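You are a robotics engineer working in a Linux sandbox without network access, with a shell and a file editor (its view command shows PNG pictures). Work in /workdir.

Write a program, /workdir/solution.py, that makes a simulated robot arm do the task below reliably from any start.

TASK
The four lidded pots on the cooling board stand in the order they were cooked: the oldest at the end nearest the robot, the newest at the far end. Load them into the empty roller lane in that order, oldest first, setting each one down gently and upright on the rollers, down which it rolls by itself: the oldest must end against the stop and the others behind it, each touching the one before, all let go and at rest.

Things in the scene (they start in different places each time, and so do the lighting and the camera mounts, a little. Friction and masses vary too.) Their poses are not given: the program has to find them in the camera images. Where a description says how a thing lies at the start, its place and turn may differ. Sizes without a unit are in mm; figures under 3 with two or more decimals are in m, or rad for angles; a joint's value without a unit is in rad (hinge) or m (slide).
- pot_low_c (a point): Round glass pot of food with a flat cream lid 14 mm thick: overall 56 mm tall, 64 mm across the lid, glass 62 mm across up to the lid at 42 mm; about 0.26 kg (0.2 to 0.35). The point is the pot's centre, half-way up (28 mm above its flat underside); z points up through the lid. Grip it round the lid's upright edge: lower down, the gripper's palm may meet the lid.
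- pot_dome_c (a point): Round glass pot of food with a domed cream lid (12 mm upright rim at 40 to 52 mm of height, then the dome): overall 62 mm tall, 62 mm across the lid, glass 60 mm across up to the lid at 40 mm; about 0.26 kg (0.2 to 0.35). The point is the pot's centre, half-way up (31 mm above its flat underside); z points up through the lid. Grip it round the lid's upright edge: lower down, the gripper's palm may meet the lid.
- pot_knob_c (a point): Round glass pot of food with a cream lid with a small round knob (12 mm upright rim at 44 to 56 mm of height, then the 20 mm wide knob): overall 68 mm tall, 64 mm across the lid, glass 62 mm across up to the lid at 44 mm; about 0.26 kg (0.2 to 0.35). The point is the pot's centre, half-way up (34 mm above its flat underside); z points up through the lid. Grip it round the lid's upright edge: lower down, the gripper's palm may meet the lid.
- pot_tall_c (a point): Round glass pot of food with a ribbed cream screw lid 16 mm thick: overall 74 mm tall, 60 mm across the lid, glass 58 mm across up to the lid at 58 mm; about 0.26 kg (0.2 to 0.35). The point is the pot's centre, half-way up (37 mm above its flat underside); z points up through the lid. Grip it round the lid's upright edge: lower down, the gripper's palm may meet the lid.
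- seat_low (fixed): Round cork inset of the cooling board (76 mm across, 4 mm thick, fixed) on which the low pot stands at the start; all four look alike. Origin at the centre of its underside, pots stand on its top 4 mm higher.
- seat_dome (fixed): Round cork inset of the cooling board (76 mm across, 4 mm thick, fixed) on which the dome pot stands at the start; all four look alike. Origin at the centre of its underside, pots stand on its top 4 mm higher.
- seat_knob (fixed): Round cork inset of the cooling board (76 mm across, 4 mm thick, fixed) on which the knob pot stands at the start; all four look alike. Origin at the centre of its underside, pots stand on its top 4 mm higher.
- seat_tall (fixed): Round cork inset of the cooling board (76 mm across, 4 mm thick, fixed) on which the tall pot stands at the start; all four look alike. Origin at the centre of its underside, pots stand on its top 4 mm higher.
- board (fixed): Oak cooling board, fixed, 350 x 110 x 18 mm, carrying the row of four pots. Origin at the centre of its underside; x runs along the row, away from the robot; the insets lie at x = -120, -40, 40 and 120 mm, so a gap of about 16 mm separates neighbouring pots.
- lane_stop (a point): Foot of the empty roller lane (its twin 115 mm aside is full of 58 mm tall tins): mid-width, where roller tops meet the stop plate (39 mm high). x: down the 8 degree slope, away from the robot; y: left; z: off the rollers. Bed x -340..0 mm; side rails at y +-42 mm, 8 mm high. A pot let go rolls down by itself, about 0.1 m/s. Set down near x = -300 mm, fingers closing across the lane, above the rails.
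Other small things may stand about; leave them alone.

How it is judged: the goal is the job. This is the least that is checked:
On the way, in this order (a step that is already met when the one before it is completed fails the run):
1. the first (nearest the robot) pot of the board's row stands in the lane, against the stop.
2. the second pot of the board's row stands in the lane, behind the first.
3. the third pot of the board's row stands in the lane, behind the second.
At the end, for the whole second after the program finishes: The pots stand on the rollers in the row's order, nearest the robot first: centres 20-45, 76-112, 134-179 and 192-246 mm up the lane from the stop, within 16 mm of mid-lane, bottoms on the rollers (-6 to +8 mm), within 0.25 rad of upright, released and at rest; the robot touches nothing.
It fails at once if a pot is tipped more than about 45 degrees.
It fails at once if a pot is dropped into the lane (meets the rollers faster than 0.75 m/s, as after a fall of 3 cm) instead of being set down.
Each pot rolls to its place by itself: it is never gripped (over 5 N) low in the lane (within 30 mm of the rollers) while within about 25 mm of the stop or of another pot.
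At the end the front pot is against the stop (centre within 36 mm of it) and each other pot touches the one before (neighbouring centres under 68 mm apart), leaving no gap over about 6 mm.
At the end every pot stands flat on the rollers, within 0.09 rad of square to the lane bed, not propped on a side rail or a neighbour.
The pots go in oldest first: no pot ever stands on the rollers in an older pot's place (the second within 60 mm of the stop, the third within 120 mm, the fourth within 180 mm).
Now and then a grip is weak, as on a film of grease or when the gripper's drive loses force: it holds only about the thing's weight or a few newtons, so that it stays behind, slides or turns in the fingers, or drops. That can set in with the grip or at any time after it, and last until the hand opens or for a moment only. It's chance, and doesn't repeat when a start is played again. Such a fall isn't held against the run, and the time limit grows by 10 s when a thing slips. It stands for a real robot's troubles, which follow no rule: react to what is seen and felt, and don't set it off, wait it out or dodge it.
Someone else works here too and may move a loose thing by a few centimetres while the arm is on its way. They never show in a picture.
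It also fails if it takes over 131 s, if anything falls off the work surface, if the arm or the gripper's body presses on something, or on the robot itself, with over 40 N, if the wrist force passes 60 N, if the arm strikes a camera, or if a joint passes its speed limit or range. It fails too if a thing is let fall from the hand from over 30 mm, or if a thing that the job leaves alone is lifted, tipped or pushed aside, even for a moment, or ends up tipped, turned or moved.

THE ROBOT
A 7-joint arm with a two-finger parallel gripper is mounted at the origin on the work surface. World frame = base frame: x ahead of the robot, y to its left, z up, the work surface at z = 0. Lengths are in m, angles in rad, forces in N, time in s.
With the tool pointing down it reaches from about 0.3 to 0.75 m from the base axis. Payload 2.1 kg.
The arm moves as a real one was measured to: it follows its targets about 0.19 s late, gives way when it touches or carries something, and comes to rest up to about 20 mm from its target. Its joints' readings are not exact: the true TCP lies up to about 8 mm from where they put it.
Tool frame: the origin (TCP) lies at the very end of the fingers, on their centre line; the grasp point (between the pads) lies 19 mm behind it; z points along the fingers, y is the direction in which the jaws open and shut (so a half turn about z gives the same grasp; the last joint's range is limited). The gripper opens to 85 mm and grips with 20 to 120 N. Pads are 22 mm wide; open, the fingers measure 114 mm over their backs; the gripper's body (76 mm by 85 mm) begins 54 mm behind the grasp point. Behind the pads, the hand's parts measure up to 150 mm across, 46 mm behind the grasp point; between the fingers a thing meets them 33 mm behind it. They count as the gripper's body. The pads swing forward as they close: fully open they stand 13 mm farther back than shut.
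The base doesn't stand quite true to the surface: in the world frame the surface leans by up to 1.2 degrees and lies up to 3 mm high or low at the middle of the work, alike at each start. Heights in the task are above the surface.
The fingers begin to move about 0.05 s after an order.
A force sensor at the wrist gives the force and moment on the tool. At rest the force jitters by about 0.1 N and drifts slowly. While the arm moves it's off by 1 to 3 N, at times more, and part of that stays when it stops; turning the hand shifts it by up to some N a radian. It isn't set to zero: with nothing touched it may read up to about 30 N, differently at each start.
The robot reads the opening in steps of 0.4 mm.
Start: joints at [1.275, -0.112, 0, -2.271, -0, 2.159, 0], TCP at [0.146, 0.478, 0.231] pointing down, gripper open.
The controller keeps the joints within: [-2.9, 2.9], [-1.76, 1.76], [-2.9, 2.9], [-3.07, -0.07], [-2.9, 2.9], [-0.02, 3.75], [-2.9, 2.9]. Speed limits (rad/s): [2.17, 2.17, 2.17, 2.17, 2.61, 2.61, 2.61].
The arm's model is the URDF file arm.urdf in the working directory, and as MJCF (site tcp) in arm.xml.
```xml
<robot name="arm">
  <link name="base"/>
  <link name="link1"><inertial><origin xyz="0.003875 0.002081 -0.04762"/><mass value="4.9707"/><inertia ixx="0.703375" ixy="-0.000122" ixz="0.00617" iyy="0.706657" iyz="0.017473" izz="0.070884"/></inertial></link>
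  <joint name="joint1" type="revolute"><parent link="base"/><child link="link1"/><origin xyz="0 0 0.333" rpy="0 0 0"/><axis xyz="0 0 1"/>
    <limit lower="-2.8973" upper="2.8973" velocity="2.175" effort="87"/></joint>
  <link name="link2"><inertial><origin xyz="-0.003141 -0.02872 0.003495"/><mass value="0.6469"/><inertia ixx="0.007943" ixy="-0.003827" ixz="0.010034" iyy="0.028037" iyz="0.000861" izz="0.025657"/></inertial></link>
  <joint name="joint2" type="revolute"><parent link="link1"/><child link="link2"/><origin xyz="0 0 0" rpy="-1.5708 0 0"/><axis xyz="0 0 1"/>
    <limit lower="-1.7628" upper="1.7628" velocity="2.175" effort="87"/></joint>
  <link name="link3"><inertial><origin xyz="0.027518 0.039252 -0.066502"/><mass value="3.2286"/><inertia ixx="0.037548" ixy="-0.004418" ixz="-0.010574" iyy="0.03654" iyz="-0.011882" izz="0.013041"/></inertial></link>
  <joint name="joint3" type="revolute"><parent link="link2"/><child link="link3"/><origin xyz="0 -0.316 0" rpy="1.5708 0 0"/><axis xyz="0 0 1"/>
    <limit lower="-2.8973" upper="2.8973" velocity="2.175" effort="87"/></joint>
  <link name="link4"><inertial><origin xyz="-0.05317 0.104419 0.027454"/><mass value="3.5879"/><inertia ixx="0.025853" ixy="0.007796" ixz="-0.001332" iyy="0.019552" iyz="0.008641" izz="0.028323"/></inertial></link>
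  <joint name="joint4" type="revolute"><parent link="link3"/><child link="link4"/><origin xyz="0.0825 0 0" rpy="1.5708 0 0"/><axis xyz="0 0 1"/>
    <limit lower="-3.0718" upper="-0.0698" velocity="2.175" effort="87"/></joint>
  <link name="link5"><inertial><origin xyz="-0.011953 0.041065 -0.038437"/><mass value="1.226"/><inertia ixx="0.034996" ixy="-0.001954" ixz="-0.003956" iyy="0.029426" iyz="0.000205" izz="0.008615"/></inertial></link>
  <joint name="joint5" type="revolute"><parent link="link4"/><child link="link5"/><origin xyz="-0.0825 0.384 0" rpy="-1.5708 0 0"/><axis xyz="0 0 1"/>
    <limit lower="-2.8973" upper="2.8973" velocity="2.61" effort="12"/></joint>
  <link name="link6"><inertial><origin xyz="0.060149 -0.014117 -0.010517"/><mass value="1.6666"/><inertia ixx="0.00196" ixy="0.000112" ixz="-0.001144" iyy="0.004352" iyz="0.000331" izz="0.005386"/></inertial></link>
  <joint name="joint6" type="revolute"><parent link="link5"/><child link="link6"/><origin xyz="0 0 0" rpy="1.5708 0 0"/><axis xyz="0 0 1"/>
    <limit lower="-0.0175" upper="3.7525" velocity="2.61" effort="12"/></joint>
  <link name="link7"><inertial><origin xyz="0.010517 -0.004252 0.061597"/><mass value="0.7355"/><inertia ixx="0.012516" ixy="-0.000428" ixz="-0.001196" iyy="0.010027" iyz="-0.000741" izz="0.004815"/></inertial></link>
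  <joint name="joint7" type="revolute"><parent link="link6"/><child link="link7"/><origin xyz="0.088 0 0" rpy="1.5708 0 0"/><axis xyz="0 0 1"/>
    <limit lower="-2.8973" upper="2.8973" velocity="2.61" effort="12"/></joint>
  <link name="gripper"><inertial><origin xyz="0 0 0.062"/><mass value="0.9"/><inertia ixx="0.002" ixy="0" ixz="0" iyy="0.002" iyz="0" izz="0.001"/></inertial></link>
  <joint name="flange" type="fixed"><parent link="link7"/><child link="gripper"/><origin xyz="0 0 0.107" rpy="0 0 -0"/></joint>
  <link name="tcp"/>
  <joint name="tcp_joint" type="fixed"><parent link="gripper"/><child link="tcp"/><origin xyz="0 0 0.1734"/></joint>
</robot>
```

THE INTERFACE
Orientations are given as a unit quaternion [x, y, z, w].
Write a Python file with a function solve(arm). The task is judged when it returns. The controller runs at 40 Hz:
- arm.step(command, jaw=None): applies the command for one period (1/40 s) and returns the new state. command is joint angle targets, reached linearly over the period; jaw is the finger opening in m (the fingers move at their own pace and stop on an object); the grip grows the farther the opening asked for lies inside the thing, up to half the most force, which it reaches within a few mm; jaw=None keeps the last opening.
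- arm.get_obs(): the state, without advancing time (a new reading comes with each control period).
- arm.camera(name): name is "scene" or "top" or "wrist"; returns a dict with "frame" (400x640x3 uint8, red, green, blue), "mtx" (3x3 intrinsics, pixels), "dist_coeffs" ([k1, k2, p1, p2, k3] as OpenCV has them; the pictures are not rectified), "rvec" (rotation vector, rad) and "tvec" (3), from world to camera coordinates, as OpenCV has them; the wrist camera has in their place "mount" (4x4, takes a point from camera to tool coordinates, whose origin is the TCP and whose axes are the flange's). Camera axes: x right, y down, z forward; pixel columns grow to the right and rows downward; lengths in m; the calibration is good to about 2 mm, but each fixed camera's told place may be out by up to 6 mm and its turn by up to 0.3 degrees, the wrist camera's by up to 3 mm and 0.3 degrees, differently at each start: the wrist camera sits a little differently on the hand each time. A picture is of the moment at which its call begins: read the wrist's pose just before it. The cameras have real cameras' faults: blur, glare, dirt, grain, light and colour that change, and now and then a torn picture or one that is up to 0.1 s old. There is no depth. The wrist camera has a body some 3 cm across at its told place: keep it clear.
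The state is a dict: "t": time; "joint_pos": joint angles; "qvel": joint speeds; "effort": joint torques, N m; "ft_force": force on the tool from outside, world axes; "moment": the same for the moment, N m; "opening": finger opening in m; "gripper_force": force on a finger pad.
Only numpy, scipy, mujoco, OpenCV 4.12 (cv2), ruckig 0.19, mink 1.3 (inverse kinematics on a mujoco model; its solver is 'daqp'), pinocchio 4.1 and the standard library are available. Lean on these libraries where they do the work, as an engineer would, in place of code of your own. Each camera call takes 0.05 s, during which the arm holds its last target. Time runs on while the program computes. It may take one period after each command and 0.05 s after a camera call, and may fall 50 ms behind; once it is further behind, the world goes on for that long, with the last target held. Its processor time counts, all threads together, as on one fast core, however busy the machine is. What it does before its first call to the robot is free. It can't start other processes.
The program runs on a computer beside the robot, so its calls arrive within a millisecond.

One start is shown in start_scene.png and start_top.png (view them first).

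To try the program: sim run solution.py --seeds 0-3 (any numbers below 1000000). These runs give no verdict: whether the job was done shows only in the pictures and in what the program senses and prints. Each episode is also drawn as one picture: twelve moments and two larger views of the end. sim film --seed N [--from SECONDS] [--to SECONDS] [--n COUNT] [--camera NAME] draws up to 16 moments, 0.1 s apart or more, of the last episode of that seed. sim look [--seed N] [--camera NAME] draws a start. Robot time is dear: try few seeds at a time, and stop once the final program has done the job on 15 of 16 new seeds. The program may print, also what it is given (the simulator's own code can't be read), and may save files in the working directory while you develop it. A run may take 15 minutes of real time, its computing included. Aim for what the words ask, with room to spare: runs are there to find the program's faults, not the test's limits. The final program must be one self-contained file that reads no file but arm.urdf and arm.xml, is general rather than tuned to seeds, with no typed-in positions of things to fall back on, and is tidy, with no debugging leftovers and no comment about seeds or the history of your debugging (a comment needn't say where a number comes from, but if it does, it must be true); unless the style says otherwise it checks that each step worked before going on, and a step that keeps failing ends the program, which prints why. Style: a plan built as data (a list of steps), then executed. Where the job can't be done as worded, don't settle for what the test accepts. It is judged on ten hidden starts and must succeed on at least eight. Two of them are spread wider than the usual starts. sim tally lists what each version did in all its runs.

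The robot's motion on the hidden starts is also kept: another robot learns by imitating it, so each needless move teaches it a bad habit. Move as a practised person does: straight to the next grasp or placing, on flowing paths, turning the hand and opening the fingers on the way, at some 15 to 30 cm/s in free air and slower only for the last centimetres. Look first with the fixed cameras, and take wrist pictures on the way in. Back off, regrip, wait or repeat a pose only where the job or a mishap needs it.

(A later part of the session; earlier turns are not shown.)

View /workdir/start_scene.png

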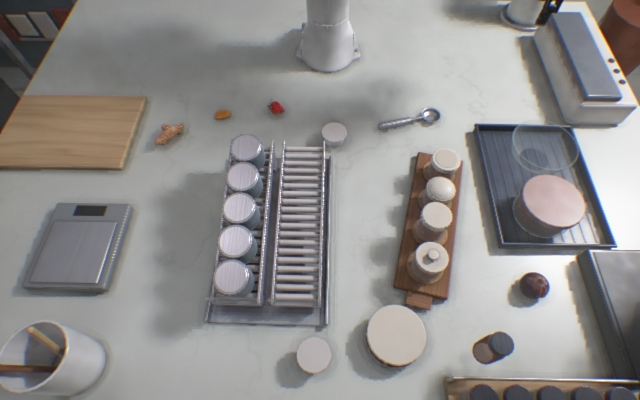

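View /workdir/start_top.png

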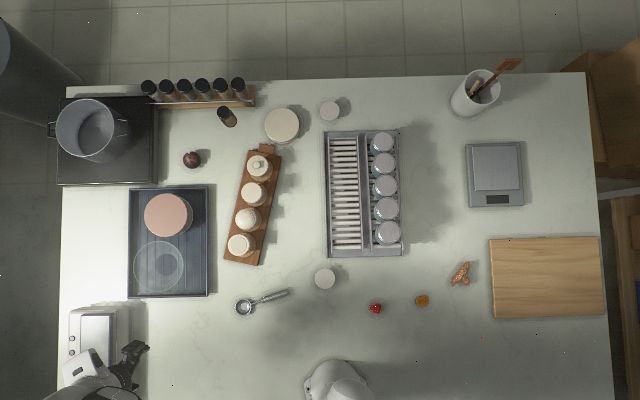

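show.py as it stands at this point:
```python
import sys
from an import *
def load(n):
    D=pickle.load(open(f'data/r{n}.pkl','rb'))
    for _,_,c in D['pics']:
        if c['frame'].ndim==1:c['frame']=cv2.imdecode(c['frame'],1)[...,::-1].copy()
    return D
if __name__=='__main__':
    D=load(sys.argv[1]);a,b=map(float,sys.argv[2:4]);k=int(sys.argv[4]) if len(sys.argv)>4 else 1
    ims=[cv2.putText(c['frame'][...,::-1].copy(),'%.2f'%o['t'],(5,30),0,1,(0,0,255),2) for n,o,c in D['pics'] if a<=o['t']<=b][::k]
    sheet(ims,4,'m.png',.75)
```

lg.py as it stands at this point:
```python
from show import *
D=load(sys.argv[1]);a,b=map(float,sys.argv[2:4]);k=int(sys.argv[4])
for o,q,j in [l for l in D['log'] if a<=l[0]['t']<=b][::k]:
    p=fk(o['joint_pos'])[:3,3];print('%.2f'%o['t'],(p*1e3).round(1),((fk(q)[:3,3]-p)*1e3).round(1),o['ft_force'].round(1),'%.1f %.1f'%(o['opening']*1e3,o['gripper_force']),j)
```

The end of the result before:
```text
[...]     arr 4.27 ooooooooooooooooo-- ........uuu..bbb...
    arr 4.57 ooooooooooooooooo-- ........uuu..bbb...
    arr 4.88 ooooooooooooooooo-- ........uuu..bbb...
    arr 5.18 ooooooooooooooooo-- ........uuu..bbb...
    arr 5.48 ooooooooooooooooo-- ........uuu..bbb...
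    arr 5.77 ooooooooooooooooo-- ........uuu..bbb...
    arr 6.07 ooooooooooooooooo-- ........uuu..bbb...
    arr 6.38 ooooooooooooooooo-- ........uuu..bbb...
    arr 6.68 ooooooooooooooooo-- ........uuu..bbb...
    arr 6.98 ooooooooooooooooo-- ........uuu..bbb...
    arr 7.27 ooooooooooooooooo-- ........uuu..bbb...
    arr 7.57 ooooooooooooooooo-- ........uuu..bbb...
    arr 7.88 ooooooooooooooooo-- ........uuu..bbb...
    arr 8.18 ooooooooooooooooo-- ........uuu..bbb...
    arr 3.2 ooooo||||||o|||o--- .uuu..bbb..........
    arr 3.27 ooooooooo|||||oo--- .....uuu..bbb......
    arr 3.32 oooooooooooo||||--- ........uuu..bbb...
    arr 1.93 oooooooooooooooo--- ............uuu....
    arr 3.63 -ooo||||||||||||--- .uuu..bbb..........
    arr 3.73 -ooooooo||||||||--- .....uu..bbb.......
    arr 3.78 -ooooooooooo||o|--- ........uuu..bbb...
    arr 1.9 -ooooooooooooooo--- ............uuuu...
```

```bash
cd /workdir; python - <<'E'
from show import *
D=load(53734682);S=[c['frame'][100:340,150:420,::-1] for k,o,c in D['pics'] if k=='scene']
sheet([S[0],S[3],S[4],S[5],S[9],S[-1]],3,'m.png',2.4)
E
awk '/^seed 5:/{p=1} /^seed 6:/{p=0} p' o.txt; python lg.py 53245467 25.8 28 2
```

View /workdir/m.png

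```text
seed 5: ran (39.52 s, 0.24 s of it while the program computed)
  peaks (forces smoothed over 0.04 s; joint_speed as a share of its limit): {'wrist_N': 7.22, 'joint_speed': 0.35}
  printed:
    lid 1.59 [0.3435 0.285  0.084 ] 0.64 0.87 0.87 [0.289 0.337 0.174]
    lid 1.82 [0.3441 0.2852 0.085 ] 0.83 0.97 0.97 [0.325 0.303 0.154]
    lid 2.04 [0.3443 0.2851 0.0845] 0.86 0.97 0.97 [0.341 0.288 0.116]
    grip 2.87 0.062 [0.3441 0.2851 0.0845] [ 0.0007  0.0014 -0.0287] 0.0217
    hand 3.34 [0.     0.0005 0.0229] 0.93 0.0219 66 0.062
    hand 3.84 [0.     0.001  0.0219] 0.82 0.0219 66 0.062
    hand 4.34 [0.     0.001  0.0229] 0.87 0.0219 66 0.062
    hand 4.84 [0.     0.001  0.0239] 0.9 0.0219 66 0.062
    hand 5.17 [0.     0.001  0.0239] 0.85 0.0219 66 0.062
    lane 5.17 [-0.005   0.0016] 0.0 0.75 0.19
    hand 5.39 [0.     0.001  0.0229] 0.94 0.0219 66 0.062
    lane 5.39 [-0.0055 -0.0006] 0.0 0.7 0.06
    hand 5.62 [0.     0.001  0.0229] 0.96 0.0219 66 0.062
    lane 5.62 [-0.0046 -0.0002] -0.005 0.53 0.0
    touch 6.47 [ 0.0025  0.0013 -0.004 ]
    lid 8.72 [0.4258 0.2797 0.077 ] 0.44 0.67 0.67 [0.406 0.202 0.168]
    lid 8.94 [0.4246 0.2797 0.076 ] 0.71 0.92 0.92 [0.416 0.257 0.156]
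    lid 9.17 [0.4241 0.2796 0.0755] 0.8 0.93 0.93 [0.425 0.28  0.119]
    grip 10.09 0.0602 [0.4246 0.2797 0.076 ] [ 0.0002 -0.0001 -0.0284] 0.024
    arr 3.55 --ooo||||||||||||-- ..uu..bbb..........
    hand 10.57 [0.     0.0005 0.0274] 0.81 0.0284 65 0.0602
    hand 11.07 [0.     0.0005 0.0284] 0.68 0.0284 65 0.0602
    hand 11.57 [0.     0.0005 0.0274] 0.78 0.0284 65 0.0602
    hand 12.07 [0.     0.0005 0.0264] 0.8 0.0284 65 0.0602
    hand 12.57 [0.     0.0005 0.0264] 0.87 0.0284 65 0.0602
    lane 12.57 [-0.0055 -0.0004] -0.005 0.73 0.09
    touch 13.62 [ 0.0027  0.0012 -0.0012]
    lid 15.94 [0.5116 0.2661 0.087 ] 0.53 0.63 0.74 [0.473 0.2   0.168]
    lid 16.17 [0.5082 0.2624 0.087 ] 0.77 0.91 0.96 [0.491 0.253 0.156]
    lid 16.39 [0.5086 0.2614 0.088 ] 0.78 0.84 0.95 [0.498 0.272 0.118]
    lid 16.62 [0.5089 0.2617 0.0865] 0.77 0.95 0.95 [0.498 0.271 0.107]
    lid 16.84 [0.5033 0.2633 0.093 ] 0.78 0.87 0.87 [0.51  0.261 0.112]
    lid 17.69 [0.5045 0.2633 0.098 ] 0.75 0.91 0.91 [0.504 0.264 0.114]
    lid 17.92 [0.5035 0.2633 0.093 ] 0.77 0.91 0.91 [0.504 0.264 0.12 ]
    grip 18.64 0.0587 [0.5035 0.2633 0.093 ] [ 0.0004  0.0007 -0.0318] 0.0242
    arr 4.98 --ooooooo||||||||-- .....uuu..bbb......
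    hand 19.12 [0.    0.001 0.033] 0.86 0.037 65 0.0587
    hand 19.62 [0.     0.0005 0.033 ] 0.83 0.033 65 0.0587
    hand 20.12 [0.     0.0005 0.034 ] 0.91 0.033 65 0.0587
    hand 20.62 [0.     0.0005 0.034 ] 0.92 0.033 65 0.0587
    hand 21.12 [0.     0.0005 0.034 ] 0.91 0.033 65 0.0587
    lane 21.12 [-0.0055 -0.0002] 0.0 0.78 0.11
    touch 22.27 [ 0.002   0.002  -0.0044]
    lid 24.67 [0.5888 0.2484 0.075 ] 0.56 0.79 0.79 [0.536 0.189 0.168]
    lid 24.89 [0.5856 0.2485 0.078 ] 0.71 0.9 0.9 [0.562 0.238 0.156]
    lid 25.12 [0.5849 0.2492 0.0785] 0.73 0.89 0.89 [0.579 0.253 0.118]
    grip 25.99 0.0624 [0.5856 0.2485 0.078 ] [-0.0001 -0.0003 -0.0286] 0.0149
    arr 3.67 --ooooooooooo||||-- ........uuuu..bbb..
    26.1 s, pot 4: the grip is weak
    grip 27.02 0.0624 [0.5856 0.2485 0.078 ] [-0.0006 -0.0002 -0.0283] 0.0149
    arr 4.7 --ooooooooooo||||-- ........uuuu..bbb..
    27.1 s, pot 4: the grip is weak
    lid 31.07 [0.584  0.2493 0.081 ] 0.73 0.85 0.85 [0.592 0.25  0.113]
    lid 31.29 [0.584  0.2493 0.081 ] 0.69 0.84 0.84 [0.588 0.249 0.108]
    lid 31.52 [0.584  0.2493 0.081 ] 0.69 0.81 0.81 [0.585 0.248 0.104]
    grip 32.37 0.0624 [0.584  0.2493 0.081 ] [-0.0012 -0.0016 -0.0299] 0.0195
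    arr 10.05 --ooooooooooo||||-- ........uuuu..bbb..
    hand 32.84 [0.     0.0005 0.0234] 0.77 0.0244 66 0.0624
    hand 33.34 [0.     0.0005 0.0234] 0.76 0.0244 66 0.0624
    hand 33.84 [0.     0.0005 0.0234] 0.81 0.0244 66 0.0624
    hand 34.34 [0.     0.0005 0.0234] 0.83 0.0244 66 0.0624
    hand 34.84 [0.     0.0005 0.0254] 0.86 0.0244 66 0.0624
    lane 34.84 [-0.021   0.0004] 0.015 0.75 0.14
    touch 36.07 [ 0.0023  0.0015 -0.0046]
    arr 1.93 --oooooooooooooo|-- ............uuu....
    All four pots are in the lane.
    data/r53245467.pkl
25.82 [585.5 248.1  49.4] [-1.3  0.9  5.4] [  8.2 -19.2  -5.1] 62.8 53.9 0.058499999999999996
25.87 [585.5 248.2  49.4] [-1.3  0.8  5.2] [  7.4 -20.   -0.3] 62.4 66.4 0.055499999999999994
25.92 [585.5 248.2  49.4] [-1.3  0.8  5.2] [  7.8 -20.   -3.8] 62.4 66.2 0.045
25.97 [585.5 248.2  49.4] [-1.3  0.8  5.2] [  7.8 -19.9  -3.1] 62.4 66.2 0.045
26.07 [585.5 248.2  49.4] [-3.6 -0.1 17.7] [  7.6 -20.   -5.1] 62.8 38.5 0.045
26.12 [585.4 248.1  49.2] [-4.9 -0.6 22.9] [  7.8 -20.   -4.3] 63.1 29.9 0.045
26.17 [585.5 248.2  49.5] [-4.7 -0.5 21.4] [  7.5 -19.8  -6. ] 63.1 28.1 0.045
26.22 [585.5 248.2  50.3] [-4.  -0.3 16.5] [  7.8 -19.8  -5.8] 63.1 27.6 0.045
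26.27 [585.4 248.1  51.6] [2.1 2.3 4.6] [  7.7 -19.8  -5.5] 63.1 26.8 0.045
26.32 [585.5 248.2  52.5] [ 3.5  2.9 -5.4] [  7.5 -20.   -4.8] 63.1 26.2 0.085
26.37 [585.5 248.2  52.5] [ 3.5  3.  -3.3] [  7.8 -19.8  -2.9] 69.0 0.0 0.085
26.42 [585.3 248.1  51.5] [2.9 2.8 2.3] [  8.3 -20.1  -3.6] 75.6 0.0 0.085
26.47 [585.  248.   50.1] [-0.3  1.5  8.1] [  8.1 -19.9  -4.5] 82.2 0.0 0.085
26.52 [584.8 247.9  49.1] [-0.4  1.5  7.2] [  7.6 -19.9  -4.5] 84.8 0.0 0.085
26.57 [584.7 247.9  49. ] [-0.2  1.6  6.7] [  8.4 -19.6  -3.1] 85.1 0.0 0.085
26.62 [584.8 247.9  49.1] [-0.2  1.6  6.6] [  7.7 -20.   -3.8] 85.1 0.0 0.067
26.67 [584.8 247.9  49.1] [-0.2  1.6  6.6] [  8.3 -19.6  -3.2] 82.6 0.0 0.067
26.72 [584.8 247.9  49.1] [-0.2  1.5  6.6] [  7.8 -20.   -3.8] 76.0 0.0 0.066
26.77 [584.8 247.9  49.1] [-0.2  1.5  6.6] [  8.1 -19.7  -3.3] 69.4 0.0 0.063
26.82 [584.8 248.   49.1] [-0.2  1.4  6.6] [  6.6 -20.2   1.1] 63.5 8.9 0.06
26.87 [585.1 248.2  49.7] [-0.5  1.2  5.9] [  8.3 -19.1  -4.8] 62.4 65.7 0.056999999999999995
26.92 [585.1 248.3  49.7] [-0.5  1.2  6. ] [  8.2 -19.8  -4.1] 62.4 66.1 0.05399999999999999
26.97 [585.1 248.3  49.7] [-0.5  1.2  6. ] [  8.  -19.9  -4. ] 62.4 66.1 0.045
27.02 [585.1 248.3  49.7] [-0.5  1.2  6. ] [  8.1 -19.9  -4. ] 62.4 66.1 0.045
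27.12 [585.  248.2  49.6] [-3.9 -0.2 22.9] [  7.6 -19.8  -5.8] 62.8 38.0 0.045
27.17 [585.  248.3  49.6] [-4.5 -0.5 28.9] [  8.1 -19.7  -6.3] 63.1 32.1 0.045
27.22 [585.2 248.3  50.3] [-4.2 -0.5 29.1] [  7.8 -19.5  -6.2] 63.1 30.9 0.045
27.27 [585.2 248.4  52.2] [-3.6 -0.3 25.9] [  7.6 -19.7  -6.7] 63.1 29.7 0.045
27.32 [585.2 248.3  54.9] [-3.  -0.1 19.4] [  7.7 -19.4  -5.6] 63.1 27.9 0.045
27.37 [585.2 248.4  57.8] [0.7 1.4 7. ] [  7.6 -19.9  -5.4] 63.1 26.1 0.045
27.42 [585.3 248.4  60.1] [ 6.3  3.9 -5. ] [  7.8 -20.4  -4.7] 63.1 24.7 0.045
27.47 [585.6 248.5  60.8] [ 6.1  3.8 -6.9] [  7.6 -20.5  -1.1] 63.1 24.6 0.045
27.52 [585.7 248.6  60.3] [ 6.   3.9 -6. ] [  7.5 -21.5  -0.7] 63.1 24.8 0.045
27.57 [585.9 248.6  59.4] [ 5.6  3.9 -2.8] [  7.8 -21.5  -0.6] 63.1 25.4 0.045
27.62 [586.2 248.6  58.2] [4.8 3.7 2.8] [  7.4 -22.1  -0.7] 62.8 29.7 0.045
27.67 [586.4 248.6  57.4] [1.9 2.5 5.6] [  7.3 -21.8  -0.9] 62.8 30.6 0.045
27.72 [586.4 248.6  57.3] [-0.1  1.7  3.5] [  7.7 -20.6  -4.1] 62.8 31.4 0.045
27.77 [586.4 248.6  57.3] [-0.   1.7  1. ] [  7.8 -20.5  -3.5] 62.8 31.3 0.045
27.82 [586.4 248.6  57.3] [-0.1  1.7 -0.1] [  7.7 -20.7  -2.8] 62.8 31.3 0.045
27.87 [586.4 248.6  57.3] [-0.2  1.7 -1.1] [  7.6 -20.8  -2.1] 62.8 31.4 0.045
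27.92 [586.4 248.6  57.2] [-0.3  1.7 -2. ] [  7.5 -20.9  -1.5] 62.8 31.4 0.045
27.97 [586.4 248.6  57.2] [-0.4  1.7 -3. ] [  7.4 -20.9  -0.8] 62.8 31.5 0.045
```

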